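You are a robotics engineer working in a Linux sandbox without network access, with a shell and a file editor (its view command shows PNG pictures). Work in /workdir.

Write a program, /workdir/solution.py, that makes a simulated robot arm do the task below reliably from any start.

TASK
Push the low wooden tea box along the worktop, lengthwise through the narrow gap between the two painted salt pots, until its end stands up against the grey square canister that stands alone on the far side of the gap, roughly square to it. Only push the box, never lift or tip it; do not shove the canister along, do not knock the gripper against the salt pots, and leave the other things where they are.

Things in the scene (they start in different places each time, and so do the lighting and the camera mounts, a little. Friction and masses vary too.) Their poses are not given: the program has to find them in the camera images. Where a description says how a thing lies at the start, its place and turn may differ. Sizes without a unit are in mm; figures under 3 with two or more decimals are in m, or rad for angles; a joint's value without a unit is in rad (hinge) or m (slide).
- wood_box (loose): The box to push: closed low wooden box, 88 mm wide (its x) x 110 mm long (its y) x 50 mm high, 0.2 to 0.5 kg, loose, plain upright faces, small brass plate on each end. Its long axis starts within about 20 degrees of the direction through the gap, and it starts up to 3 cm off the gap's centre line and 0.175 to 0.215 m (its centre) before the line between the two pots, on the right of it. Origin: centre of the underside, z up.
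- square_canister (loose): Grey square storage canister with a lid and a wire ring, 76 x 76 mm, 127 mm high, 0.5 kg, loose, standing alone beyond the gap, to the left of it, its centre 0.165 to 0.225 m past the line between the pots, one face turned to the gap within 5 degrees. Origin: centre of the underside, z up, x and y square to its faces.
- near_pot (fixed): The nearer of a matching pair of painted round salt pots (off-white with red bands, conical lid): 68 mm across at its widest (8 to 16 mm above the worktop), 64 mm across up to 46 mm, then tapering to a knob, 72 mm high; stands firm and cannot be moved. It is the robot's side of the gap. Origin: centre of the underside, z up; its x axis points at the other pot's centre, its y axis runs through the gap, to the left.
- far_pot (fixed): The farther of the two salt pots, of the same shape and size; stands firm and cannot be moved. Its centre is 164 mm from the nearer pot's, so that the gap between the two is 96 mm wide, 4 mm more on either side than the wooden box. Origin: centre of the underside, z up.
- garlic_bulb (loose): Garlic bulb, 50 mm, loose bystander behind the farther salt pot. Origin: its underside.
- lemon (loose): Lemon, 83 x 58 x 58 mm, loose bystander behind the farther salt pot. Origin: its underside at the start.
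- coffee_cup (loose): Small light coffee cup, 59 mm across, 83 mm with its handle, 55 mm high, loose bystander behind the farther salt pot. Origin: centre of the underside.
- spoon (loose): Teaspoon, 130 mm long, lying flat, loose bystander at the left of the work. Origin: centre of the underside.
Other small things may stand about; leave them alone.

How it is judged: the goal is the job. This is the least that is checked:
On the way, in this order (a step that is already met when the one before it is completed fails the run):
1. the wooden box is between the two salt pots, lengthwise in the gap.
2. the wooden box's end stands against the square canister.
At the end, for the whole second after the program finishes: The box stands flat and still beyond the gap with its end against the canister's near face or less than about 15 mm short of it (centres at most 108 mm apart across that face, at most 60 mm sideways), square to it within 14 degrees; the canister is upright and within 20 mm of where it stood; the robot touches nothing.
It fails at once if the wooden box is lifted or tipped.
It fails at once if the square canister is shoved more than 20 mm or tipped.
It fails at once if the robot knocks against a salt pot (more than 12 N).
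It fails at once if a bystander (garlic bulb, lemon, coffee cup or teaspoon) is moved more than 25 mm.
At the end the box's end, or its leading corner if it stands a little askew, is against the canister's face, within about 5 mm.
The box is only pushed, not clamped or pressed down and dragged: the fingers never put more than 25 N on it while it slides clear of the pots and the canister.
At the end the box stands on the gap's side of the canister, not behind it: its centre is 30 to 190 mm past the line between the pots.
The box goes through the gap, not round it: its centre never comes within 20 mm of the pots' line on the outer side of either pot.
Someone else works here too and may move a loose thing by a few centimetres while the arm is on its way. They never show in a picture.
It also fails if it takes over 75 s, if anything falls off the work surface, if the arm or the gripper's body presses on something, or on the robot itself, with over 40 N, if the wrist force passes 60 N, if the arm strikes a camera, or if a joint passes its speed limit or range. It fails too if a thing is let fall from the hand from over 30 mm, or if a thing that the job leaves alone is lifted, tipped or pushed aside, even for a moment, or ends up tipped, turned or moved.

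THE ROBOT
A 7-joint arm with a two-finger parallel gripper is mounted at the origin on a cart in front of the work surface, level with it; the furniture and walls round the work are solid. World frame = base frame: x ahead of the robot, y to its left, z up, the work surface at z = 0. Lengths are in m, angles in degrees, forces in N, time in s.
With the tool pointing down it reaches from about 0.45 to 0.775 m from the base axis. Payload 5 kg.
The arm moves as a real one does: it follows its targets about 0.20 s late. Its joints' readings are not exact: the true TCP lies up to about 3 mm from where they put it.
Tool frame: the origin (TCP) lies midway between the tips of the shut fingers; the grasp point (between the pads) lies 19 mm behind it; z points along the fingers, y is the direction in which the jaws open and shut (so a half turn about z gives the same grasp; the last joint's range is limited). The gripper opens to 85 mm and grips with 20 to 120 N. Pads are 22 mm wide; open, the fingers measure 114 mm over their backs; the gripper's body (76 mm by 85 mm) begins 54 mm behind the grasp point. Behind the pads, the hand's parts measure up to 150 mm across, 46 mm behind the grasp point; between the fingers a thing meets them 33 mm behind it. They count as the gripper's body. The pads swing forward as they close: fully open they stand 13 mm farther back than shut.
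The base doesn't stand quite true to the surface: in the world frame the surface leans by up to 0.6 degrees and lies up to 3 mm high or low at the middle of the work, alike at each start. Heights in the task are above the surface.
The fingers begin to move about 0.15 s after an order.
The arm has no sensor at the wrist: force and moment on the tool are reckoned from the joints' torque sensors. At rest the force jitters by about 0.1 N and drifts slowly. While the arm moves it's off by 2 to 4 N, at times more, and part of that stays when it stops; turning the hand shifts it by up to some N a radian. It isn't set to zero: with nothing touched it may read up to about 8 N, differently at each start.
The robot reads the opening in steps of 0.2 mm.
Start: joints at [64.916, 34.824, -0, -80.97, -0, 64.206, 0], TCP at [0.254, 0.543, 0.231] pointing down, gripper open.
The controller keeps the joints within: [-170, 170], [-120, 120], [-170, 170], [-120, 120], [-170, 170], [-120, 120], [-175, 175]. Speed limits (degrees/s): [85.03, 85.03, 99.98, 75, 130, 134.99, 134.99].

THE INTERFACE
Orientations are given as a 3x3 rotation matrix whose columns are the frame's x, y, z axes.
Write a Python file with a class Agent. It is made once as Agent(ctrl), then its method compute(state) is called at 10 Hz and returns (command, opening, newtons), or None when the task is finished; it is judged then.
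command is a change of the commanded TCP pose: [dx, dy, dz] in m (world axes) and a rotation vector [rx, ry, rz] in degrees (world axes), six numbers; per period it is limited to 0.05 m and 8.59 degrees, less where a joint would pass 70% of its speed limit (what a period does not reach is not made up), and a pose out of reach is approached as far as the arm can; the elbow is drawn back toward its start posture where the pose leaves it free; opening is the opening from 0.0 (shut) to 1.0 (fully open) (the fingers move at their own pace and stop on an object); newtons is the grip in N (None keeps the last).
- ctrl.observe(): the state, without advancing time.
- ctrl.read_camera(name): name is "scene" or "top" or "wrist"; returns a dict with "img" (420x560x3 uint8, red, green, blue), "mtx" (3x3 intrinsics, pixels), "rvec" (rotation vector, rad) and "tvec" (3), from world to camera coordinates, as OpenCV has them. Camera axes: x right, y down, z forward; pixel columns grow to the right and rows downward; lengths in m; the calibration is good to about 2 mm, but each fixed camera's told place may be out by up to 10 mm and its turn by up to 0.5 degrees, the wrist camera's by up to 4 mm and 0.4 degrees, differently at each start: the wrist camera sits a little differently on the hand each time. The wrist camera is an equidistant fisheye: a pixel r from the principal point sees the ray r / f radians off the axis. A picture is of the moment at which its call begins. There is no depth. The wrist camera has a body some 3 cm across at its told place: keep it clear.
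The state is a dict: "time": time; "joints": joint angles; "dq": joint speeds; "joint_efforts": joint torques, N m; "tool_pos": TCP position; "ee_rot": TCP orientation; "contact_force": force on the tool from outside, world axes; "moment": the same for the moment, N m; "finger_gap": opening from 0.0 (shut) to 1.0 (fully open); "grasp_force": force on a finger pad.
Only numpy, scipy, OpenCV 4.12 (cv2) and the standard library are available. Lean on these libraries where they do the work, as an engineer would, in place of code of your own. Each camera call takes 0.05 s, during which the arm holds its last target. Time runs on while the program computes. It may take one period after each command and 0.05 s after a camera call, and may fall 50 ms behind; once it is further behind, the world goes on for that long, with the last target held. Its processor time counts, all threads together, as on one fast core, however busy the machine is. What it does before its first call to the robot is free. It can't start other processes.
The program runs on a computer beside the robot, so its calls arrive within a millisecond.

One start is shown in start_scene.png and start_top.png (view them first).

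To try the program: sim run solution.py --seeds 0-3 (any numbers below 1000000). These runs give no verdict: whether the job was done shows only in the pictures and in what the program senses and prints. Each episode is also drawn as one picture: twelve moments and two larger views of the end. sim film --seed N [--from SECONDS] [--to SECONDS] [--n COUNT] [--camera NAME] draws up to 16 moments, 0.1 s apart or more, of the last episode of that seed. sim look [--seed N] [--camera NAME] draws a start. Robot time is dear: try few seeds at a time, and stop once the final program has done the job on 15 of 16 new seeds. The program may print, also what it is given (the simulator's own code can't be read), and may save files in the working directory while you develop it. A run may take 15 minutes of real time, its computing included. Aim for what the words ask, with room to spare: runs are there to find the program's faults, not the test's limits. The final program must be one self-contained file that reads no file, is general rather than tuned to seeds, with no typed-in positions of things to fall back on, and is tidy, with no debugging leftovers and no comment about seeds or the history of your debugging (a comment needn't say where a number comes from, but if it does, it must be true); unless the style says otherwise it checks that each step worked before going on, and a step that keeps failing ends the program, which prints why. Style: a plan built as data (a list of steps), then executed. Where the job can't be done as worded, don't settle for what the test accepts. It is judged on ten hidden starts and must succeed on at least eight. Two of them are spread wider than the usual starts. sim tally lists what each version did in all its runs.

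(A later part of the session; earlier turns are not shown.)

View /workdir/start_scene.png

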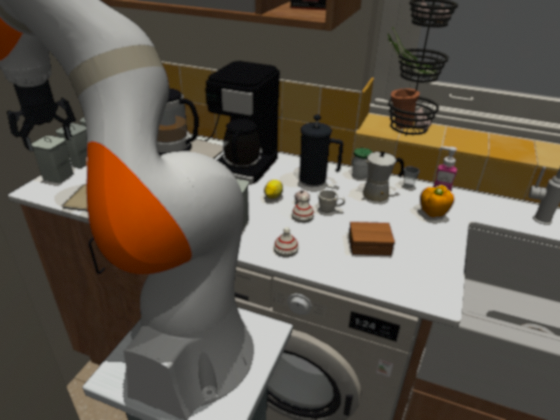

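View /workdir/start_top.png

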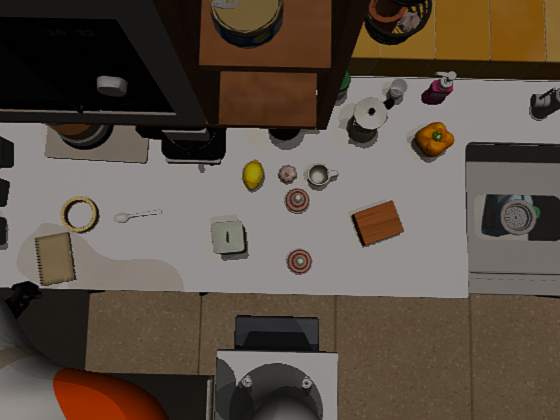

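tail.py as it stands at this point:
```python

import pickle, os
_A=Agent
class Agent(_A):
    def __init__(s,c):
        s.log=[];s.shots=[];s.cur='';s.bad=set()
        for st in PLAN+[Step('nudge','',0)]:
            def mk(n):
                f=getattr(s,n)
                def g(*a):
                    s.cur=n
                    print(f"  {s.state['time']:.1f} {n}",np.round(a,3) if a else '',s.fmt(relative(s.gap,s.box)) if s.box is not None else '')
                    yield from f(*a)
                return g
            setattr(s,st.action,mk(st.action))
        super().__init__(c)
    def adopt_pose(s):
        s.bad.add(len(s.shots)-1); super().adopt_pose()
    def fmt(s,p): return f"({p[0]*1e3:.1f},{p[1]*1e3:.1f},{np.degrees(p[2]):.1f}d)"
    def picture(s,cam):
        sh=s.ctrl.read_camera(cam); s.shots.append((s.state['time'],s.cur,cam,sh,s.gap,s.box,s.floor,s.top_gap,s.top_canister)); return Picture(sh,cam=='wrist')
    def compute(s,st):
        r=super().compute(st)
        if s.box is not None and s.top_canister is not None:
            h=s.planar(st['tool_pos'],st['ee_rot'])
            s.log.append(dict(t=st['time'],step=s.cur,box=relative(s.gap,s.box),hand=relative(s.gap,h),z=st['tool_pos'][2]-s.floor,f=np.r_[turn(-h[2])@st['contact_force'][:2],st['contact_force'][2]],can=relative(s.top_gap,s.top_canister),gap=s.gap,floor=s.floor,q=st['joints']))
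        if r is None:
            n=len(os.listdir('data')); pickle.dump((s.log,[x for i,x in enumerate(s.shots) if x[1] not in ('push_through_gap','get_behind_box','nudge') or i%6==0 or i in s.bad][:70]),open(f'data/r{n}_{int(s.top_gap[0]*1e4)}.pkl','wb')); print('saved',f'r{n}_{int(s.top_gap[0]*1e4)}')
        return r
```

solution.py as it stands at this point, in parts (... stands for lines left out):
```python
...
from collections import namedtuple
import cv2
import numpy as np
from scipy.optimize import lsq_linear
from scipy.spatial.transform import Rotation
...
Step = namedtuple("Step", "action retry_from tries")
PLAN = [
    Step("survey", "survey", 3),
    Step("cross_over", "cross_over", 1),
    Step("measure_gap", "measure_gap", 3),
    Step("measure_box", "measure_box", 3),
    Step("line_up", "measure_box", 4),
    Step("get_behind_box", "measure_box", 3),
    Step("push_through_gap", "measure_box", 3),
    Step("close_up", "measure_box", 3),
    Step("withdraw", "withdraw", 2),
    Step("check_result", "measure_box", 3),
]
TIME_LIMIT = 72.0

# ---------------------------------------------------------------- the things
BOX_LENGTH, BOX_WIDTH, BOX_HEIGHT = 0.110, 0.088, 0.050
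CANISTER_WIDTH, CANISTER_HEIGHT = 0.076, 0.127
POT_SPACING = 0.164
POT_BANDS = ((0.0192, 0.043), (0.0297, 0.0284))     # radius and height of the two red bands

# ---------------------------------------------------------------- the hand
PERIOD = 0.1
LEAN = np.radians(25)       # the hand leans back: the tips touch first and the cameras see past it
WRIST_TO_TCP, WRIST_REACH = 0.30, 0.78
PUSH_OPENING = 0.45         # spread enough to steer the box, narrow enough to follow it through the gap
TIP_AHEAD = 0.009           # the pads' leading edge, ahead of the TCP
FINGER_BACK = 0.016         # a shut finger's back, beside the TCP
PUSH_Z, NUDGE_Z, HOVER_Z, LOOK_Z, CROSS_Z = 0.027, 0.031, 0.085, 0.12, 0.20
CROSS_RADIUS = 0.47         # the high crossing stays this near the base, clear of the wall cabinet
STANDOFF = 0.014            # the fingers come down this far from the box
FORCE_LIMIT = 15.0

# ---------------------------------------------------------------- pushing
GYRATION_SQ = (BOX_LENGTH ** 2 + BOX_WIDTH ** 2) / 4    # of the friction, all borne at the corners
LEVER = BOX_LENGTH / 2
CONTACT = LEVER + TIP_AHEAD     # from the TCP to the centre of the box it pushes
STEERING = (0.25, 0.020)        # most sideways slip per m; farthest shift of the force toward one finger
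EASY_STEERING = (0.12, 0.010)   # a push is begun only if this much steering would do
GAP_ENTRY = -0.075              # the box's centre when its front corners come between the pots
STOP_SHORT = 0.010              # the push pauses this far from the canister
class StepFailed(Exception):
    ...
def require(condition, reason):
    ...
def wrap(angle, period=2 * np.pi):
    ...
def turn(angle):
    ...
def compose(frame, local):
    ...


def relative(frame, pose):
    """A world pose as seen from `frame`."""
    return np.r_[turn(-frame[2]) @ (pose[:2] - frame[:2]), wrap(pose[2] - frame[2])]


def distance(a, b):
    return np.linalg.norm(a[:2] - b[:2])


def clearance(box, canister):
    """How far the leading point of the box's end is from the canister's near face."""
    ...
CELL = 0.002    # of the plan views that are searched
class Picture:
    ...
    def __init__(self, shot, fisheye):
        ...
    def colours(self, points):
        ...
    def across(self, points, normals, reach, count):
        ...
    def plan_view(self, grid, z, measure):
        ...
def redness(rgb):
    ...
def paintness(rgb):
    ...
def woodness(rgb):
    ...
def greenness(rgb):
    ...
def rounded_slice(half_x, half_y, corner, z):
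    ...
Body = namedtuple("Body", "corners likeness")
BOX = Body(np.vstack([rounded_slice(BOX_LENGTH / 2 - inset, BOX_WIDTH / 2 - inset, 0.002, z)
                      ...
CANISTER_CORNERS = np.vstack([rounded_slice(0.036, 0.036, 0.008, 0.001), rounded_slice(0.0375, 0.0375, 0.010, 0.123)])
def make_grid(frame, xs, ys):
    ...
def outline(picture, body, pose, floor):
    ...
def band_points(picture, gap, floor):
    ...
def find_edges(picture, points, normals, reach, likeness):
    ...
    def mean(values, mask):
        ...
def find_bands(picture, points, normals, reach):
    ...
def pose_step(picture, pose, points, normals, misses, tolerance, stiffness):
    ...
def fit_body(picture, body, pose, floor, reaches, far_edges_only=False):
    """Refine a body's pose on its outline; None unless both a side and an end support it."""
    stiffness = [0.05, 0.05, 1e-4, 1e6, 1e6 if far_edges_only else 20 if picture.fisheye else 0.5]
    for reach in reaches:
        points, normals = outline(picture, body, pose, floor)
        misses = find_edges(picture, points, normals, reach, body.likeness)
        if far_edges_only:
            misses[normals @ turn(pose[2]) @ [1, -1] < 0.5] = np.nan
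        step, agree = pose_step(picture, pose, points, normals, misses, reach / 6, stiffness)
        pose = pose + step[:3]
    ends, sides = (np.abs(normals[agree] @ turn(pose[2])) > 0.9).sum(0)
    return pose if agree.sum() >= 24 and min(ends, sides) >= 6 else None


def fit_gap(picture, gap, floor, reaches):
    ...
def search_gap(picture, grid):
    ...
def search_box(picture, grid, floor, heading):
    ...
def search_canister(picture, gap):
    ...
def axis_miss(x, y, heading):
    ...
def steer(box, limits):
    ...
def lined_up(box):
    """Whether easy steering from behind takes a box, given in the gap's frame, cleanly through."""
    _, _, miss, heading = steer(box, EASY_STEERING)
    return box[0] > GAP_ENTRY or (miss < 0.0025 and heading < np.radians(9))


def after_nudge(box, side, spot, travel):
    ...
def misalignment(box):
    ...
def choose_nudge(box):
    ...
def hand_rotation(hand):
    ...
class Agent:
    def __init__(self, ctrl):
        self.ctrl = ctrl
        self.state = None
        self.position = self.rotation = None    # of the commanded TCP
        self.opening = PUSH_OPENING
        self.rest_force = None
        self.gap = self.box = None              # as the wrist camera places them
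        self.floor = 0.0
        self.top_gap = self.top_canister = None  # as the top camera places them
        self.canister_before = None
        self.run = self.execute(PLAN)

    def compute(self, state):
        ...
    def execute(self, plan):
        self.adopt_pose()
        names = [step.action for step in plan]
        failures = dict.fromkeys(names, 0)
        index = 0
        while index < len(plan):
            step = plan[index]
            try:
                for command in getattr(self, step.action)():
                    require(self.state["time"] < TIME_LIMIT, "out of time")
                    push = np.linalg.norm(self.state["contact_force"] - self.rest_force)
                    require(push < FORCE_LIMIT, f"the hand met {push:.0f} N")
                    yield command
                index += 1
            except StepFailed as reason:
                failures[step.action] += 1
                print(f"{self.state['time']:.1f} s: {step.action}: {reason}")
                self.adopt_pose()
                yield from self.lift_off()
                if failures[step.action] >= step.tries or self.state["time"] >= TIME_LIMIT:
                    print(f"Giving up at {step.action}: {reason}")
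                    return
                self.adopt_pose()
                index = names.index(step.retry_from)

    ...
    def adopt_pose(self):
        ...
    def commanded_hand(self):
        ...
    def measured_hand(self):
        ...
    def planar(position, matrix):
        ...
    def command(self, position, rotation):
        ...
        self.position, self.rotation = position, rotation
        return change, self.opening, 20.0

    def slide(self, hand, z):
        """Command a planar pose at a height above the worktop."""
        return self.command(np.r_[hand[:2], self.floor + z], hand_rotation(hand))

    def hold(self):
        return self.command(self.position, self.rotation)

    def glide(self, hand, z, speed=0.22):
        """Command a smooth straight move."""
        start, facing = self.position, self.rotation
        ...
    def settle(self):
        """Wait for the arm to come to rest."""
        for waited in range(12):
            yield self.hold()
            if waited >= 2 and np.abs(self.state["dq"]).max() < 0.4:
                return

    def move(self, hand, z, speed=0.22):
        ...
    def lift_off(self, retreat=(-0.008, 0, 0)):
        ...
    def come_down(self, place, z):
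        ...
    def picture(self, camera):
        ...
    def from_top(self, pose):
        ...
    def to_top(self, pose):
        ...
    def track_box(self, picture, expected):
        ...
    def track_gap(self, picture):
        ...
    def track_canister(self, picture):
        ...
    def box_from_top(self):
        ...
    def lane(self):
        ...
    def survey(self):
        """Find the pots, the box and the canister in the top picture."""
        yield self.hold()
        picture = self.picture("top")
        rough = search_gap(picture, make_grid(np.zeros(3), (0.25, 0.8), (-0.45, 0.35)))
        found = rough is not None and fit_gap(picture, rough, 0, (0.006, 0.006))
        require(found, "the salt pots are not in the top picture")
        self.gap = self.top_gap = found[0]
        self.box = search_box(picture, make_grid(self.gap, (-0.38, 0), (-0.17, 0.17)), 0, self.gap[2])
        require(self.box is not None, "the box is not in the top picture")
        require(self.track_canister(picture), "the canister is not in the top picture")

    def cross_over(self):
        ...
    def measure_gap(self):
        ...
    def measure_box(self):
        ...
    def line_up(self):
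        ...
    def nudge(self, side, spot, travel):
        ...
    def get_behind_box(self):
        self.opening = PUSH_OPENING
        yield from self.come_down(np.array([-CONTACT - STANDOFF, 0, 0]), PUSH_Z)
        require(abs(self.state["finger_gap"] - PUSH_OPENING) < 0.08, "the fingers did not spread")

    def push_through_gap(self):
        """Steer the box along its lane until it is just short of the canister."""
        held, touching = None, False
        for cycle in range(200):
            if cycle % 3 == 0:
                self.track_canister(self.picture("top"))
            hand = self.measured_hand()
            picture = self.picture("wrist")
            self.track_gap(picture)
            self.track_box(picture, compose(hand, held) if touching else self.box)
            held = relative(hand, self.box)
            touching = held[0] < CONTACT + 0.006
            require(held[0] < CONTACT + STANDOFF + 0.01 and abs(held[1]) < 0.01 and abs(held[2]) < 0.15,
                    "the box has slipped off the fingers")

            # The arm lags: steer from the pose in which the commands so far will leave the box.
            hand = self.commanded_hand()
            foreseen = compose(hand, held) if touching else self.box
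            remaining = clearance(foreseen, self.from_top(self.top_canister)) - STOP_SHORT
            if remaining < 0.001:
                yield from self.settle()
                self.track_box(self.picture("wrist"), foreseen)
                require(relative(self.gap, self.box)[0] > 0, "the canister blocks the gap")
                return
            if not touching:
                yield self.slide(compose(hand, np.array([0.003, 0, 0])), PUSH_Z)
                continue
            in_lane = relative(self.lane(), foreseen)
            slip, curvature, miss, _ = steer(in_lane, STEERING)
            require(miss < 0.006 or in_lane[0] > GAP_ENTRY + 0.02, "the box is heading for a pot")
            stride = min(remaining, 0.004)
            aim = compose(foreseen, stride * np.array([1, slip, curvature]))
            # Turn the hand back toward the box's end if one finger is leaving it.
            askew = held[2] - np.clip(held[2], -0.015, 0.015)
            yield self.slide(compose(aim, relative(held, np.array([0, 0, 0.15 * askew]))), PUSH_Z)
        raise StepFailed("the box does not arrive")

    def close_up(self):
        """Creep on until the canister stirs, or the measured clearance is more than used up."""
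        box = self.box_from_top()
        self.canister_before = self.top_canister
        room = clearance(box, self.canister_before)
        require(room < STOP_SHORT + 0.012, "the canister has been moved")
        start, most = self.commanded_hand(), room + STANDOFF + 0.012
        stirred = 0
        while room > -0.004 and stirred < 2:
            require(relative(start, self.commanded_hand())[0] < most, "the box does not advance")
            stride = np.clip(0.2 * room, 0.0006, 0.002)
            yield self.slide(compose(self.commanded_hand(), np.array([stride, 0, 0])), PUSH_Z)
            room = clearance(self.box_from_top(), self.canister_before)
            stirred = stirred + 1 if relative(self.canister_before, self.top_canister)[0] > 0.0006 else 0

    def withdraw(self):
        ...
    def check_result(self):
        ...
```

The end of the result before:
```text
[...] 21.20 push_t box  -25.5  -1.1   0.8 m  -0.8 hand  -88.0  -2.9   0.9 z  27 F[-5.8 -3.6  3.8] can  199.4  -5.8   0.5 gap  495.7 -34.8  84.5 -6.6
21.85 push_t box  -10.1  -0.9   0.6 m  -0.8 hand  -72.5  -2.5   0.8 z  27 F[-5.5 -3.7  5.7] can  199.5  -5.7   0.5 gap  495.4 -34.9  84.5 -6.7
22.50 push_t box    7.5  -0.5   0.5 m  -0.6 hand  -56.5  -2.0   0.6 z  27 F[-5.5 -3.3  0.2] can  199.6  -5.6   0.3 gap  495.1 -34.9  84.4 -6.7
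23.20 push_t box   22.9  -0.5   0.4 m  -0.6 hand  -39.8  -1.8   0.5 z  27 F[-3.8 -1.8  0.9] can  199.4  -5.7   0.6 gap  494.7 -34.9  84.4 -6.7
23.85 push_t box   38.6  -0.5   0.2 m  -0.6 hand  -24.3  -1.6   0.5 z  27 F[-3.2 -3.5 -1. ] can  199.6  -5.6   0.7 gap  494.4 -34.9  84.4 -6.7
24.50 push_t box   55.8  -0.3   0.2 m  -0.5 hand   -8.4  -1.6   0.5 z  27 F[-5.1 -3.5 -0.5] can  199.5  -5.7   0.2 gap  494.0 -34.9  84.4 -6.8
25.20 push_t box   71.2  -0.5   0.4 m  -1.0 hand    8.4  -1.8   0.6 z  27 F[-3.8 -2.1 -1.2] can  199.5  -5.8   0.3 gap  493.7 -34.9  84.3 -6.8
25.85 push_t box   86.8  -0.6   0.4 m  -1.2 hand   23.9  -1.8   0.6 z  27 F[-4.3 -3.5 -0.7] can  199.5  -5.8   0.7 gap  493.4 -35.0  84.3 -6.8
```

```bash
cd /workdir; cat > t10.py <<'E'
from solution import *
import pickle,glob
from scipy.optimize import least_squares
np.set_printoptions(precision=1,suppress=True,linewidth=190)
for f in sorted(glob.glob('data/r*.pkl')):
    log,sh=pickle.load(open(f,'rb'));o=[]
    for t,st,cam,shot,gap,box,fl,tg,tc in sh:
        if cam!='wrist' or st not in('push_through_gap','get_behind_box'): continue
        p=Picture(shot,True);b=fit_body(p,BOX,box,fl,(.01,.005,.004,.004))
        if b is None: continue
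        P,n=outline(p,BOX,b,fl);m=find_edges(p,P,n,.003,woodness);ok=np.isfinite(m);P,n,m=P[ok],n[ok],m[ok]
        arm=P[:,:2]-b[:2];sl=((P[:,:2]-p.eye[:2])/(p.eye[2]-P[:,2:])*n).sum(1)
        J=np.c_[n,arm[:,0]*n[:,1]-arm[:,1]*n[:,0],sl,sl*(arm@turn(b[2])[:,0])]
        x=least_squares(lambda x:(J@x-m)*1e3,np.zeros(5),loss='soft_l1',f_scale=.2).x
        o.append([relative(gap,b)[0]*1e3,(fl+x[3])*1e3,np.degrees(x[4])])
    print(f);print(np.array(o).T)
E
python3 t10.py
```

```text
data/r1_4696.pkl
[[-191.5 -191.2 -185.5 -149.6 -113.7  -77.9  -42.3   -6.1   30.1   66.1  101.8]
 [  -9.3   -8.4   -8.3   -8.3   -8.1   -8.    -7.9   -7.8   -8.1   -7.8   -7.9]
 [  -0.1    0.1    0.     0.     0.1    0.1   -0.1   -0.2    0.3    0.2   -0. ]]
data/r2_4887.pkl
[[-206.2 -206.3 -205.9 -192.4 -156.5 -120.9  -86.   -49.7  -13.6   22.9   59.2   96.1]
 [  -6.9   -6.2   -5.3   -5.    -4.9   -4.9   -4.7   -4.6   -4.5   -4.4   -4.5   -4.4]
 [  -0.8   -0.3   -0.1    0.8    0.7    0.8    0.9    0.9    0.7    0.6    1.     1.1]]
data/r3_4867.pkl
[[-189.6 -189.9 -189.5 -157.9 -154.5 -150.  -150.2 -149.7 -131.3  -95.5  -59.5  -23.5   12.7   48.9]
 [  -6.    -6.3   -5.2   -5.3   -5.3   -6.4   -6.    -5.2   -5.2   -5.2   -5.1   -5.    -4.9   -4.9]
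 [   0.4    0.4    0.5    0.1    0.    -0.5   -0.2   -0.2    0.1    0.1    0.1    0.    -0.2    0.3]]
```

```bash
cd /workdir; python3 - <<'E'
s=open('solution.py').read()
def rep(a,b,n=1):
    global s
    assert s.count(a)==n,a
    s=s.replace(a,b)
rep('''            yield self.hold()
            if waited >= 2 and np.abs(self.state["dq"]).max() < 0.4:
                return''','''            before = np.array(self.state["tool_pos"])
            yield self.hold()
            if waited >= 2 and np.linalg.norm(self.state["tool_pos"] - before) < 0.0003:
                return''')
rep('''    def hold(self):''','''    def push(self, hand):
        """Command a pushing pose, a little higher if the fingers have come to bear down on the box."""
        if self.state["contact_force"][2] - self.rest_force[2] > PRESS_LIMIT:
            self.push_z = min(self.push_z + 0.0003, PUSH_Z + 0.003)
        return self.slide(hand, self.push_z)

    def hold(self):''')
rep("self.slide(compose(hand, np.array([0.003, 0, 0])), PUSH_Z)","self.push(compose(hand, np.array([0.003, 0, 0])))")
rep("self.slide(compose(aim, relative(held, np.array([0, 0, 0.15 * askew]))), PUSH_Z)","self.push(compose(aim, relative(held, np.array([0, 0, 0.15 * askew]))))")
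rep("self.slide(compose(self.commanded_hand(), np.array([stride, 0, 0])), PUSH_Z)","self.push(compose(self.commanded_hand(), np.array([stride, 0, 0])))")
rep("FORCE_LIMIT = 15.0\n","FORCE_LIMIT = 15.0          # N above the reading at rest: more fails the step\nPRESS_LIMIT = 5.0           # N downward on the box: more raises the fingers\n")
rep("        self.opening = PUSH_OPENING\n        yield","        self.opening, self.push_z = PUSH_OPENING, PUSH_Z\n        yield")
rep("        self.opening = PUSH_OPENING\n        self.rest","        self.opening, self.push_z = PUSH_OPENING, PUSH_Z\n        self.rest")
rep('''                    push = np.linalg.norm(self.state["contact_force"] - self.rest_force)
                    require(push < FORCE_LIMIT, f"the hand met {push:.0f} N")''','''                    force = np.linalg.norm(self.state["contact_force"] - self.rest_force)
                    require(force < FORCE_LIMIT, f"the hand met {force:.0f} N")''')
rep('''        self.gap = self.box = None              # as the wrist camera places them
        self.floor = 0.0
        self.top_gap = self.top_canister = None  # as the top camera places them
        self.canister_before = None
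''','''        self.gap = self.box = None                  # as the wrist camera places them
        self.floor = 0.0                            # the worktop's height, likewise
        self.top_gap = self.top_canister = None     # as the top camera places them
        self.canister_before = None                 # before the box touched it
''')
rep("None    # of the commanded TCP","None        # of the commanded TCP")
rep('''    stiffness = [0.05, 0.05, 1e-4, 1e6, 1e6 if far_edges_only else 20 if picture.fisheye else 0.5]
''','''    # Coarse pixels swell or shrink an outline, but that shows only between opposite edges.
    size_stiffness = 1e6 if far_edges_only else (20 if picture.fisheye else 0.5)
    stiffness = [0.05, 0.05, 1e-4, 1e6, size_stiffness]
''')
open('solution.py','w').write(s)
E
sed -n '385,700p' solution.py; python3 -m pyflakes solution.py; awk 'length>120' solution.py
```

```text
def misalignment(box):
    return (axis_miss(*box) / 0.008) ** 2 + (box[2] / np.radians(7)) ** 2


def choose_nudge(box):
    """The side, spot and travel of the nudge that best lines up a box given in the gap's frame."""
    options = []
    for side in (-1, 1):
        for spot in np.linspace(-0.036, 0.036, 9):
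            landing = compose(box, np.array([spot, side * (BOX_WIDTH / 2 + FINGER_BACK + STANDOFF), 0]))
            # Keep off the pots, and farther still off the things that stand behind the far one.
            if landing[0] < (-0.125 if landing[1] < -POT_SPACING / 2 else -0.075):
                options += [(misalignment(after_nudge(box, side, spot, travel)) + travel / 0.03, side, spot, travel)
                            for travel in np.arange(0.004, 0.1, 0.004)]
    require(options, "there is no room beside the box to line it up")
    return min(options)[1:]


def hand_rotation(hand):
    """Fingers down, wrist camera ahead, jaws across the heading; leaning back as far as reach allows."""
    along, beside = hand[:2] @ turn(hand[2])
    room = along + np.sqrt(max(WRIST_REACH ** 2 - beside ** 2, 0))
    lean = np.arcsin(np.clip(room / WRIST_TO_TCP, 0, np.sin(LEAN)))
    return Rotation.from_euler("ZYX", [hand[2], -lean, np.pi])


# ---------------------------------------------------------------- the agent
class Agent:
    def __init__(self, ctrl):
        self.ctrl = ctrl
        self.state = None
        self.position = self.rotation = None        # of the commanded TCP
        self.opening, self.push_z = PUSH_OPENING, PUSH_Z
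        self.rest_force = None
        self.gap = self.box = None                  # as the wrist camera places them
        self.floor = 0.0                            # the worktop's height, likewise
        self.top_gap = self.top_canister = None     # as the top camera places them
        self.canister_before = None                 # before the box touched it
        self.run = self.execute(PLAN)

    def compute(self, state):
        self.state = state
        return next(self.run, None)

    def execute(self, plan):
        self.adopt_pose()
        names = [step.action for step in plan]
        failures = dict.fromkeys(names, 0)
        index = 0
        while index < len(plan):
            step = plan[index]
            try:
                for command in getattr(self, step.action)():
                    require(self.state["time"] < TIME_LIMIT, "out of time")
                    force = np.linalg.norm(self.state["contact_force"] - self.rest_force)
                    require(force < FORCE_LIMIT, f"the hand met {force:.0f} N")
                    yield command
                index += 1
            except StepFailed as reason:
                failures[step.action] += 1
                print(f"{self.state['time']:.1f} s: {step.action}: {reason}")
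                self.adopt_pose()
                yield from self.lift_off()
                if failures[step.action] >= step.tries or self.state["time"] >= TIME_LIMIT:
                    print(f"Giving up at {step.action}: {reason}")
                    return
                self.adopt_pose()
                index = names.index(step.retry_from)

    # ------------------------------------------------------------ moving
    def adopt_pose(self):
        """Take the measured pose as the commanded one."""
        self.position = np.array(self.state["tool_pos"])
        self.rotation = Rotation.from_matrix(self.state["ee_rot"])
        self.rest_force = np.array(self.state["contact_force"])

    def commanded_hand(self):
        return self.planar(self.position, self.rotation.as_matrix())

    def measured_hand(self):
        state = self.ctrl.observe()
        return self.planar(state["tool_pos"], state["ee_rot"])

    @staticmethod
    def planar(position, matrix):
        return np.r_[position[:2], np.arctan2(matrix[1][0], matrix[0][0])]

    def command(self, position, rotation):
        change = np.r_[position - self.position, (rotation * self.rotation.inv()).as_rotvec(degrees=True)]
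        self.position, self.rotation = position, rotation
        return change, self.opening, 20.0

    def slide(self, hand, z):
        """Command a planar pose at a height above the worktop."""
        return self.command(np.r_[hand[:2], self.floor + z], hand_rotation(hand))

    def push(self, hand):
        """Command a pushing pose, a little higher if the fingers have come to bear down on the box."""
        if self.state["contact_force"][2] - self.rest_force[2] > PRESS_LIMIT:
            self.push_z = min(self.push_z + 0.0003, PUSH_Z + 0.003)
        return self.slide(hand, self.push_z)

    def hold(self):
        return self.command(self.position, self.rotation)

    def glide(self, hand, z, speed=0.22):
        """Command a smooth straight move."""
        start, facing = self.position, self.rotation
        shift = np.r_[hand[:2], self.floor + z] - start
        swing = (hand_rotation(hand) * facing.inv()).as_rotvec()
        count = int(np.pi / 2 * max(np.linalg.norm(shift) / speed, np.linalg.norm(swing) / 0.7, 0.2) / PERIOD) + 1
        for share in (1 - np.cos(np.pi * np.arange(1, count + 1) / count)) / 2:
            yield self.command(start + share * shift, Rotation.from_rotvec(share * swing) * facing)

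    def settle(self):
        """Wait for the arm to come to rest."""
        for waited in range(12):
            before = np.array(self.state["tool_pos"])
            yield self.hold()
            if waited >= 2 and np.linalg.norm(self.state["tool_pos"] - before) < 0.0003:
                return

    def move(self, hand, z, speed=0.22):
        """Move, come to rest, make up what the controller left out, and check the arrival."""
        for _ in range(3):
            yield from self.glide(hand, z, speed)
            yield from self.settle()
            goal, facing = self.position, self.rotation
            self.adopt_pose()
            if np.linalg.norm(goal - self.position) < 0.002 and (facing * self.rotation.inv()).magnitude() < 0.02:
                return
        raise StepFailed("the arm cannot reach its pose")

    def lift_off(self, retreat=(-0.008, 0, 0)):
        """If the fingers are down, back them off the box and raise them."""
        if self.position[2] < self.floor + HOVER_Z - 0.01:
            away = compose(self.commanded_hand(), np.array(retreat))
            yield from self.glide(away, self.position[2] - self.floor, 0.06)
            yield from self.glide(away, HOVER_Z, 0.15)
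        yield from self.settle()

    def come_down(self, place, z):
        """Lower the fingers to a place in the box's frame, watching that the box stays put."""
        yield from self.move(compose(self.box, place), HOVER_Z)
        self.track_box(self.picture("wrist"), self.box)
        expected = self.box
        for command in self.glide(compose(expected, place), z, 0.09):
            yield command
            self.track_box(self.picture("wrist"), expected)
            require(distance(self.box, expected) < 0.006, "the box has been moved")
        yield from self.settle()
        self.track_box(self.picture("wrist"), self.box)

    # ------------------------------------------------------------ looking
    def picture(self, camera):
        return Picture(self.ctrl.read_camera(camera), fisheye=camera == "wrist")

    def from_top(self, pose):
        """A pose seen by the top camera, carried over to the wrist camera's view by way of the pots."""
        return compose(self.gap, relative(self.top_gap, pose))

    def to_top(self, pose):
        return compose(self.top_gap, relative(self.gap, pose))

    def track_box(self, picture, expected):
        box = fit_body(picture, BOX, expected, self.floor, (0.01, 0.005, 0.004))
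        require(box is not None, "the box is not where it was")
        self.box = box

    def track_gap(self, picture):
        found = fit_gap(picture, self.gap, self.floor, (0.005, 0.005))
        if found is not None and distance(found[0], self.gap) < 0.005:
            self.gap = self.gap + 0.5 * (found[0] - self.gap)
            self.floor += 0.3 * (found[1] - self.floor)

    def track_canister(self, picture):
        """Update the canister's pose; returns whether it was seen."""
        canister = search_canister(picture, self.top_gap)
        if canister is not None:
            self.top_canister = canister
        return canister is not None

    def box_from_top(self):
        """Update the canister and the box from one top picture; returns the box as that camera places it."""
        picture = self.picture("top")
        require(self.track_canister(picture), "the canister is not in the top picture")
        box = fit_body(picture, BOX, self.to_top(self.box), 0, (0.015, 0.01, 0.008, 0.008))
        require(box is not None, "the box is not in the top picture")
        self.box = self.from_top(box)
        return box

    def lane(self):
        """The line through the middle of the gap that meets the canister's face about squarely."""
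        x, y, heading = relative(self.top_gap, self.top_canister)
        heading = np.clip(heading, (y - 0.03) / x, (y + 0.03) / x)
        return compose(self.gap, np.array([0, 0, np.clip(heading, -np.radians(5), np.radians(5))]))

    # ------------------------------------------------------------ the steps
    def survey(self):
        """Find the pots, the box and the canister in the top picture."""
        yield self.hold()
        picture = self.picture("top")
        rough = search_gap(picture, make_grid(np.zeros(3), (0.25, 0.8), (-0.45, 0.35)))
        found = rough is not None and fit_gap(picture, rough, 0, (0.006, 0.006))
        require(found, "the salt pots are not in the top picture")
        self.gap = self.top_gap = found[0]
        self.box = search_box(picture, make_grid(self.gap, (-0.38, 0), (-0.17, 0.17)), 0, self.gap[2])
        require(self.box is not None, "the box is not in the top picture")
        require(self.track_canister(picture), "the canister is not in the top picture")

    def cross_over(self):
        """Carry the hand high over the canister and the pots."""
        for spot in (self.top_canister, compose(self.gap, np.array([-0.03, 0, 0]))):
            over = spot[:2] * CROSS_RADIUS / np.linalg.norm(spot[:2])
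            yield from self.glide(np.r_[over, np.pi / 2], CROSS_Z, 0.33)

    def measure_gap(self):
        yield from self.move(compose(self.gap, np.array([-0.11, 0, 0])), LOOK_Z)
        picture = self.picture("wrist")
        rough = search_gap(picture, make_grid(self.top_gap, (-0.08, 0.08), (-0.16, 0.16)))
        found = rough is not None and fit_gap(picture, rough, self.floor, (0.006, 0.005, 0.005, 0.005))
        require(found, "the salt pots are not in the wrist picture")
        box_in_gap = relative(self.gap, self.box)
        self.gap, self.floor = found
        self.box = compose(self.gap, box_in_gap)

    def measure_box(self):
        """Look at the whole box from behind and above, from farther back if it does not show."""
        for back in (0.08, 0.125):
            above = compose(np.r_[self.box[:2], self.gap[2]], np.array([-back, 0, 0]))
            yield from self.move(above, LOOK_Z)
            picture = self.picture("wrist")
            box = search_box(picture, make_grid(above, (-0.06, 0.26), (-0.14, 0.14)), self.floor, self.gap[2])
            if box is not None:
                self.track_box(picture, box)
                return
        raise StepFailed("the box is not in the wrist picture")

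    def line_up(self):
        """Nudge the box's side until a push from behind can steer it through the gap."""
        for _ in range(3):
            if lined_up(relative(self.gap, self.box)):
                return
            yield from self.nudge(*choose_nudge(relative(self.gap, self.box)))
            yield from self.measure_box()
        require(lined_up(relative(self.gap, self.box)), "the box will not line up with the gap")

    def nudge(self, side, spot, travel):
        """Push one spot of a long side with the back of a shut finger, for as long as that helps."""
        self.opening = 0.0
        stride = 0.004
        touch = np.array([spot, side * (BOX_WIDTH / 2 + FINGER_BACK), 0])
        yield from self.come_down(touch + [0, side * STANDOFF, 0], NUDGE_Z)
        for _ in range(int((STANDOFF + 1.5 * travel + 0.02) / stride)):
            hand = self.measured_hand()
            self.track_box(self.picture("wrist"), self.box)
            # The arm lags: foresee the pose in which the travel already commanded will leave the box.
            lead = relative(self.box, self.commanded_hand())
            pending = min(side * relative(self.box, hand)[1], abs(touch[1]) + 0.004) - side * lead[1]
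            foreseen = after_nudge(relative(self.gap, self.box), side, spot, max(pending, 0))
            if misalignment(after_nudge(foreseen, side, spot, stride)) > misalignment(foreseen):
                break
            correction = np.clip(0.2 * (spot - lead[0]), -0.001, 0.001)
            aim = lead + [correction, -side * stride, np.clip(-0.3 * lead[2], -0.03, 0.03)]
            yield self.slide(compose(self.box, aim), NUDGE_Z)
        yield from self.settle()
        self.track_box(self.picture("wrist"), self.box)
        yield from self.lift_off((0, side * 0.012, 0))

    def get_behind_box(self):
        self.opening, self.push_z = PUSH_OPENING, PUSH_Z
        yield from self.come_down(np.array([-CONTACT - STANDOFF, 0, 0]), PUSH_Z)
        require(abs(self.state["finger_gap"] - PUSH_OPENING) < 0.08, "the fingers did not spread")

    def push_through_gap(self):
        """Steer the box along its lane until it is just short of the canister."""
        held, touching = None, False
        for cycle in range(200):
            if cycle % 3 == 0:
                self.track_canister(self.picture("top"))
            hand = self.measured_hand()
            picture = self.picture("wrist")
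            self.track_gap(picture)
            self.track_box(picture, compose(hand, held) if touching else self.box)
            held = relative(hand, self.box)
            touching = held[0] < CONTACT + 0.006
            require(held[0] < CONTACT + STANDOFF + 0.01 and abs(held[1]) < 0.01 and abs(held[2]) < 0.15,
                    "the box has slipped off the fingers")

            # The arm lags: steer from the pose in which the commands so far will leave the box.
            hand = self.commanded_hand()
            foreseen = compose(hand, held) if touching else self.box
            remaining = clearance(foreseen, self.from_top(self.top_canister)) - STOP_SHORT
            if remaining < 0.001:
                yield from self.settle()
                self.track_box(self.picture("wrist"), foreseen)
                require(relative(self.gap, self.box)[0] > 0, "the canister blocks the gap")
                return
            if not touching:
                yield self.push(compose(hand, np.array([0.003, 0, 0])))
                continue
            in_lane = relative(self.lane(), foreseen)
            slip, curvature, miss, _ = steer(in_lane, STEERING)
            require(miss < 0.006 or in_lane[0] > GAP_ENTRY + 0.02, "the box is heading for a pot")
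            stride = min(remaining, 0.004)
            aim = compose(foreseen, stride * np.array([1, slip, curvature]))
            # Turn the hand back toward the box's end if one finger is leaving it.
            askew = held[2] - np.clip(held[2], -0.015, 0.015)
            yield self.push(compose(aim, relative(held, np.array([0, 0, 0.15 * askew]))))
        raise StepFailed("the box does not arrive")

    def close_up(self):
        """Creep on until the canister stirs, or the measured clearance is more than used up."""
        box = self.box_from_top()
        self.canister_before = self.top_canister
        room = clearance(box, self.canister_before)
```

```bash
cd /workdir; cat > t11.py <<'E'
from solution import *
import pickle,glob
np.set_printoptions(precision=2,suppress=True,linewidth=170)
L,P,B=pickle.load(open('data/p1_27403.pkl','rb'))
R=[];gb=lambda r:np.log(r[...,1]/r[...,2])
for f in sorted(glob.glob('looks/*.png')):
    s=dict(L[0][1]['top']);s['img']=np.ascontiguousarray(cv2.imread(f)[...,::-1]);pic=Picture(s,False)
    r=search_gap(pic,make_grid(np.zeros(3),(0.25,0.8),(-0.45,0.35)));g=fit_gap(pic,r,0,(.006,.006))[0]
    b=search_box(pic,make_grid(g,(-.38,0),(-.17,.17)),0,g[2]);gr=make_grid(b,(-.05,.05),(-.04,.04))
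    col=pic.plan_view(make_grid(np.array([.2,b[1],0]),(0,.17),(0,.002)),0,lambda r:r.mean(-1))[:,0];edge=.2+.002*np.argmax(col>.75)
    fl=make_grid(np.array([.22,-.3,0]),(0,.06),(-.1,.1))
    pg=pic.plan_view(make_grid(np.array([.745,-.41,0]),(-.07,.07),(-.07,.07)),.05,gb);pg=pg[pg>.3]
    R.append([(gr[...,0].min()-.005-edge)*1e3,*np.percentile(pic.plan_view(gr,.05,redness),[2,98]),*np.percentile(pic.plan_view(gr,.05,gb),[2,98]),np.median(pic.plan_view(fl,0,redness)),np.median(pic.plan_view(fl,0,gb)),*np.percentile(pg,[20,50])])
R=np.array(R);print(R.min(0),R.max(0),np.sort(R[:,0])[:10],sep='\n')
E
python3 t11.py
```

```text
Traceback (most recent call last):
  File "/workdir/t11.py", line 13, in <module>
    R.append([(gr[...,0].min()-.005-edge)*1e3,*np.percentile(pic.plan_view(gr,.05,redness),[2,98]),*np.percentile(pic.plan_view(gr,.05,gb),[2,98]),np.median(pic.plan_view(fl,0,redness)),np.median(pic.plan_view(fl,0,gb)),*np.percentile(pg,[20,50])])
                                                                                                                                                                                                                             ~~~~~~~~~~~~~^^^^^^^^^^^^
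IndexError: index -1 is out of bounds for axis 0 with size 0
```

```bash
cd /workdir; sed -i 's/pg=pg\[pg>.3\]/pg=pg[pg>.3] if (pg>.3).sum()>500 else np.array([1.9])/' t11.py; python3 t11.py; python3 -c "
import cv2,glob,numpy as np
f=sorted(glob.glob('looks/*.png'))[:30];I=[cv2.imread(x)[70:310,190:490] for x in f]
cv2.imwrite('m.png',np.vstack([np.hstack(I[i:i+6]) for i in range(0,30,6)]))"
```

View /workdir/m.png

```text
[93.93  0.29  0.42  0.25  0.44  0.11  0.17  0.66  0.96]
[232.61   0.58   0.63   0.82   0.99   0.18   0.28   2.52   3.04]
[ 93.93  98.72 107.01 107.47 107.73 109.67 117.66 118.91 120.53 120.67]
```

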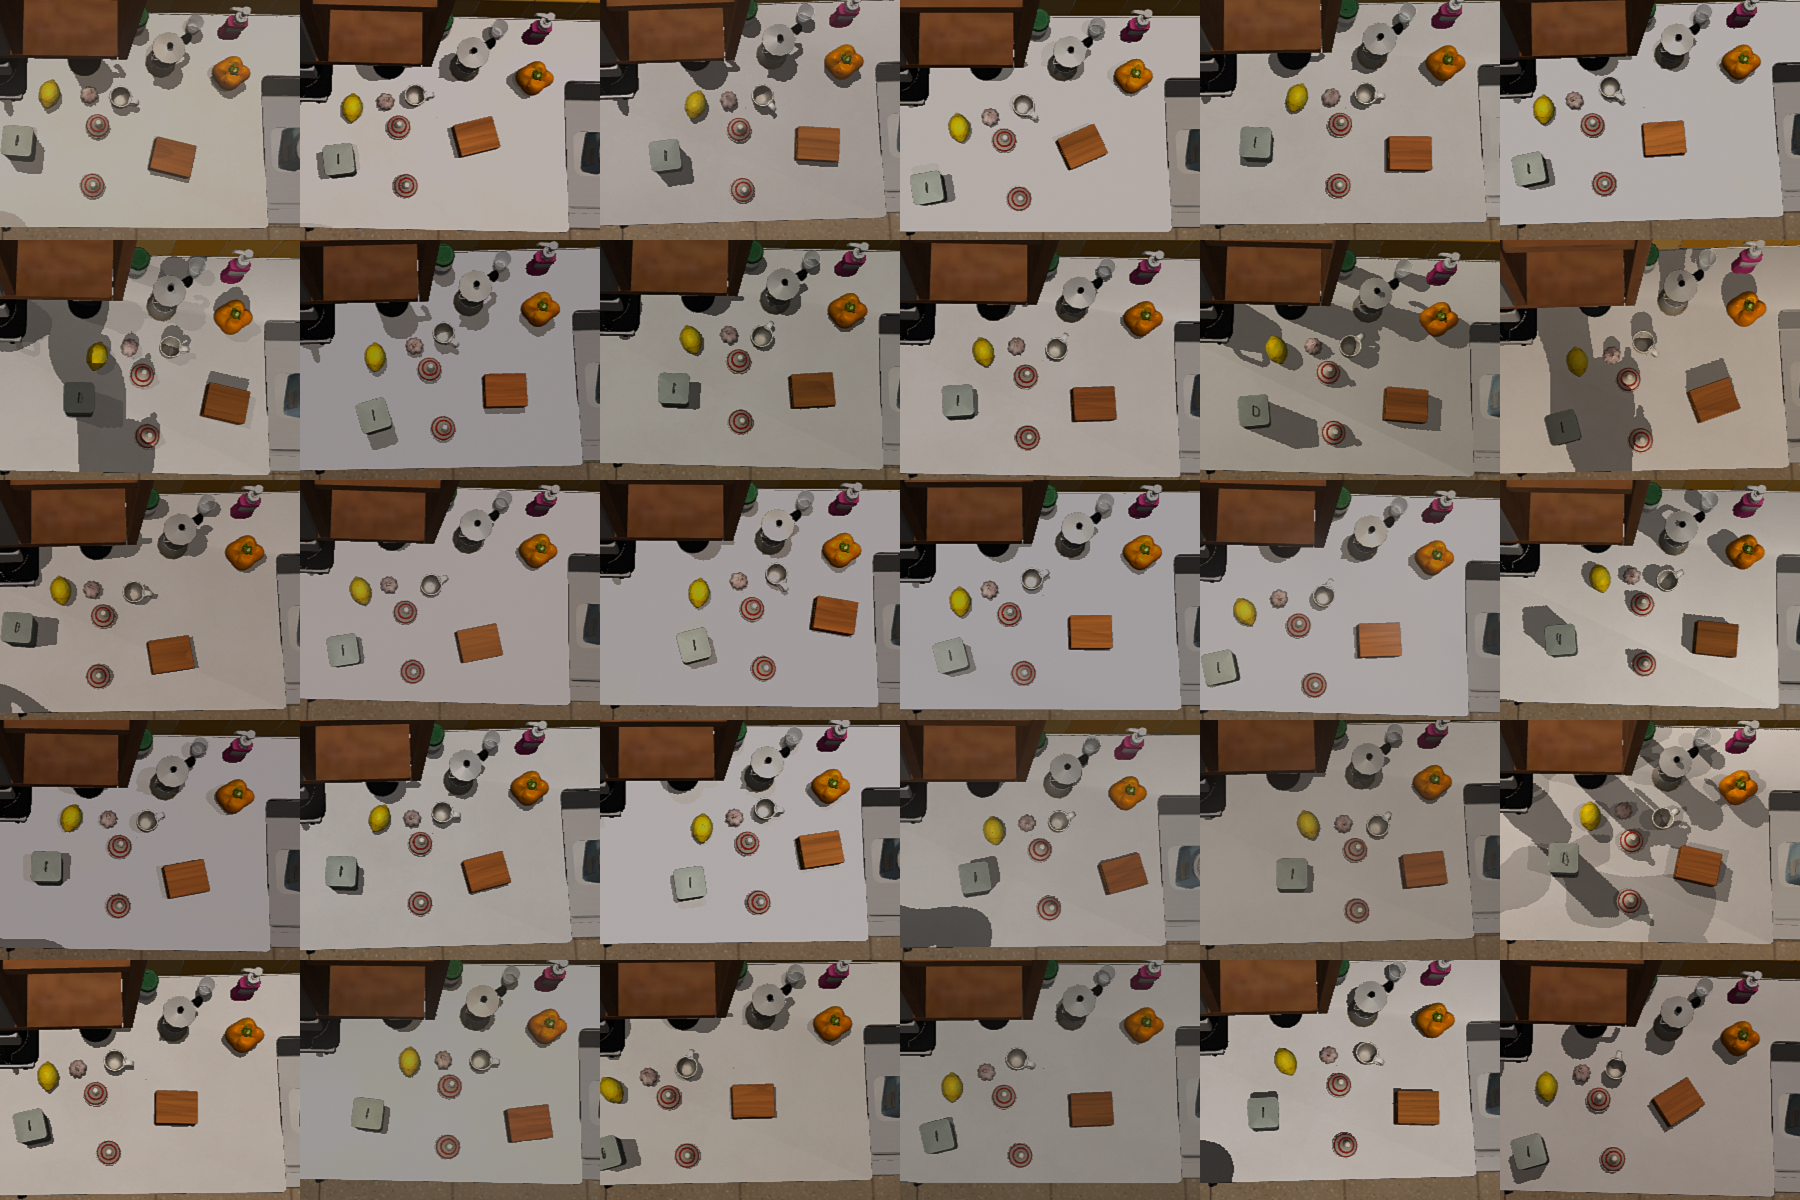

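```bash
cd /workdir; python3 - <<'E'
s=open('solution.py').read()
def rep(a,b,n=1):
    global s
    assert s.count(a)==n,a
    s=s.replace(a,b)
rep('''                    require(self.state["time"] < TIME_LIMIT, "out of time")
''','''                    yield command
                    require(self.state["time"] < TIME_LIMIT, "out of time")
''')
rep('''N")
                    yield command
''','''N")
''')
rep('''                self.adopt_pose()
                yield from self.lift_off()
''','''                yield self.command(*self.measured_pose())
                yield from self.lift_off()
''')
rep('''        self.position = np.array(self.state["tool_pos"])
        self.rotation = Rotation.from_matrix(self.state["ee_rot"])
        self.rest_force = np.array(self.state["contact_force"])

    def commanded_hand(self):
        return self.planar(self.position, self.rotation.as_matrix())

    def measured_hand(self):
        state = self.ctrl.observe()
        return self.planar(state["tool_pos"], state["ee_rot"])

    @staticmethod
    def planar(position, matrix):
        return np.r_[position[:2], np.arctan2(matrix[1][0], matrix[0][0])]
''','''        self.position, self.rotation = self.measured_pose()
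        self.rest_force = np.array(self.state["contact_force"])

    def measured_pose(self):
        state = self.ctrl.observe()
        return np.array(state["tool_pos"]), Rotation.from_matrix(state["ee_rot"])

    def measured_hand(self):
        return planar(*self.measured_pose())

    def commanded_hand(self):
        return planar(self.position, self.rotation)
''')
rep('''def distance(a, b):''','''def planar(position, rotation):
    """The planar pose of the hand."""
    ahead = rotation.apply([1, 0, 0])
    return np.r_[position[:2], np.arctan2(ahead[1], ahead[0])]


def distance(a, b):''')
rep('''def hand_rotation(hand):''','''def clear_of_pots(hand):
    """Whether the spread fingers of a hand, given in the gap's frame, keep off both pots."""
    backs = [compose(hand, np.array([x, y, 0])) for x in (0.01, -0.005, -0.02) for y in (-SPREAD / 2, SPREAD / 2)]
    return min(np.hypot(x, abs(y) - POT_SPACING / 2) for x, y, _ in backs) > POT_RADIUS + 0.004


def hand_rotation(hand):''')
rep("POT_SPACING = 0.164\n","POT_SPACING, POT_RADIUS = 0.164, 0.032              # the radius at the height of the fingertips\n")
rep("PUSH_Z, NUDGE_Z,","SPREAD = 0.085 * PUSH_OPENING + 2 * FINGER_BACK     # over the backs of the pushing fingers\nPUSH_Z, NUDGE_Z,")
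rep('''        yield from self.come_down(np.array([-CONTACT - STANDOFF, 0, 0]), PUSH_Z)
''','''        place = np.array([-CONTACT - STANDOFF, 0, 0])
        require(clear_of_pots(relative(self.gap, compose(self.box, place))), "a pot is in the way of the fingers")
        yield from self.come_down(place, PUSH_Z)
''')
rep('''        """Command a pushing pose, a little higher if the fingers have come to bear down on the box."""
''','''        """Command a pushing pose, a little higher if the fingers have come to bear down on the box."""
        require(clear_of_pots(relative(self.gap, hand)), "a pot is in the way of the fingers")
''')
rep("in_lane[0] > GAP_ENTRY + 0.02","in_lane[0] > GAP_ENTRY")
rep("miss < 0.0025 and","miss < 0.003 and")
rep('''    def move(self, hand, z, speed=0.22):''','''    def move(self, hand, z):''')
rep("self.glide(hand, z, speed)","self.glide(hand, z)")
open('solution.py','w').write(s)
t=open('tail.py').read()
t=t.replace("s.planar(st['tool_pos'],st['ee_rot'])","planar(st['tool_pos'],Rotation.from_matrix(st['ee_rot']))").replace("def adopt_pose(s):\n        s.bad.add(len(s.shots)-1); super().adopt_pose()","def lift_off(s,*a):\n        s.bad.add(len(s.shots)-1); return super().lift_off(*a)")
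open('tail.py','w').write(t)
E
rm data/r*; cat solution.py tail.py > dbg.py; cat dbg.py fake.py > dbg2.py; sim run dbg.py --seeds 106; sim run dbg.py --seeds 123; sim run dbg2.py --seeds 148
```

```text
seed 106: ran (39.75 s)
  peaks (forces smoothed over 0.04 s; joint_speed as a share of its limit): {'wrist_N': 2.14, 'joint_speed': 0.66}
  printed:
      0.0 survey  
      0.1 cross_over  (-212.8,9.7,-17.3d)
      3.9 measure_gap  (-212.8,9.7,-17.3d)
      5.3 measure_box  (-212.8,9.7,-17.3d)
    7.2 s: measure_box: the box is not where it was
      7.7 measure_box  (-212.8,9.7,-17.3d)
    8.3 s: measure_box: the box is not where it was
      8.8 measure_box  (-212.8,9.7,-17.3d)
      9.5 line_up  (-211.3,8.6,-17.2d)
      9.5 nudge [-1.     0.036  0.028] (-211.3,8.6,-17.2d)
      16.7 measure_box  (-212.9,37.9,-11.1d)
      18.2 get_behind_box  (-211.4,34.3,-10.0d)
      21.2 push_through_gap  (-211.1,33.9,-10.1d)
      34.4 close_up  (69.6,-5.9,-4.3d)
      36.6 withdraw  (81.5,-7.8,-4.5d)
      38.3 check_result  (81.5,-7.8,-4.5d)
    Done: the box is -1.4 mm from the canister, 6 mm sideways, -1.4 degrees askew; the canister gave 1.4 mm.
    saved r1_4749
seed 106 drawn, picture: /workdir/pics/film_16_106.png
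1 run
seed 123: ran (35.5 s)
  peaks (forces smoothed over 0.04 s; joint_speed as a share of its limit): {'wrist_N': 4.6, 'joint_speed': 0.65}
  printed:
      0.0 survey  
      0.1 cross_over  (-179.9,-20.2,-10.3d)
      3.8 measure_gap  (-179.9,-20.2,-10.3d)
      5.2 measure_box  (-179.9,-20.2,-10.3d)
      7.0 line_up  (-177.9,-20.4,-10.3d)
      7.0 nudge [-1.     0.036  0.028] (-177.9,-20.4,-10.3d)
      14.1 measure_box  (-181.5,8.1,-3.2d)
      15.6 get_behind_box  (-180.0,5.2,-3.1d)
      18.6 push_through_gap  (-180.2,5.5,-3.1d)
      30.4 close_up  (73.8,1.5,1.4d)
      32.4 withdraw  (84.9,0.4,1.3d)
      34.0 check_result  (84.9,0.4,1.3d)
    Done: the box is -0.4 mm from the canister, 18 mm sideways, -1.3 degrees askew; the canister gave 1.6 mm.
    saved r2_4966
seed 123 drawn, picture: /workdir/pics/film_17_123.png
1 run
seed 148: ran (45.0 s)
  peaks (forces smoothed over 0.04 s; joint_speed as a share of its limit): {'wrist_N': 2.29, 'joint_speed': 0.66}
  printed:
      0.0 survey  
      0.1 cross_over  (-189.2,-6.9,19.9d)
      3.6 measure_gap  (-189.2,-6.9,19.9d)
    FAKE a
      5.2 measure_box  (-163.1,23.8,28.5d)
      6.6 line_up  (-188.9,-8.6,20.0d)
      6.6 nudge [1.    0.036 0.032] (-188.9,-8.6,20.0d)
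      13.7 measure_box  (-188.9,-36.3,10.2d)
      15.2 get_behind_box  (-186.6,-36.7,10.4d)
    FAKE b
    16.2 s: get_behind_box: the box is not where it was
      16.6 measure_box  (-216.1,-42.1,10.4d)
      17.6 line_up  (-186.2,-36.9,10.3d)
      17.6 get_behind_box  (-186.2,-36.9,10.3d)
      20.7 push_through_gap  (-186.5,-36.0,10.4d)
    FAKE c
    22.9 s: push_through_gap: the box is not where it was
      24.7 measure_box  (-158.5,-28.9,10.4d)
      25.7 line_up  (-151.9,-28.0,10.5d)
      25.7 get_behind_box  (-151.9,-28.0,10.5d)
      28.8 push_through_gap  (-151.8,-27.2,10.4d)
      39.6 close_up  (78.4,3.2,2.9d)
      41.9 withdraw  (91.0,2.8,2.8d)
      43.5 check_result  (91.0,2.8,2.8d)
    Done: the box is -1.2 mm from the canister, 27 mm sideways, -0.4 degrees askew; the canister gave 2.1 mm.
    saved r3_4898
seed 148 drawn, picture: /workdir/pics/film_18_148.png
1 run
```

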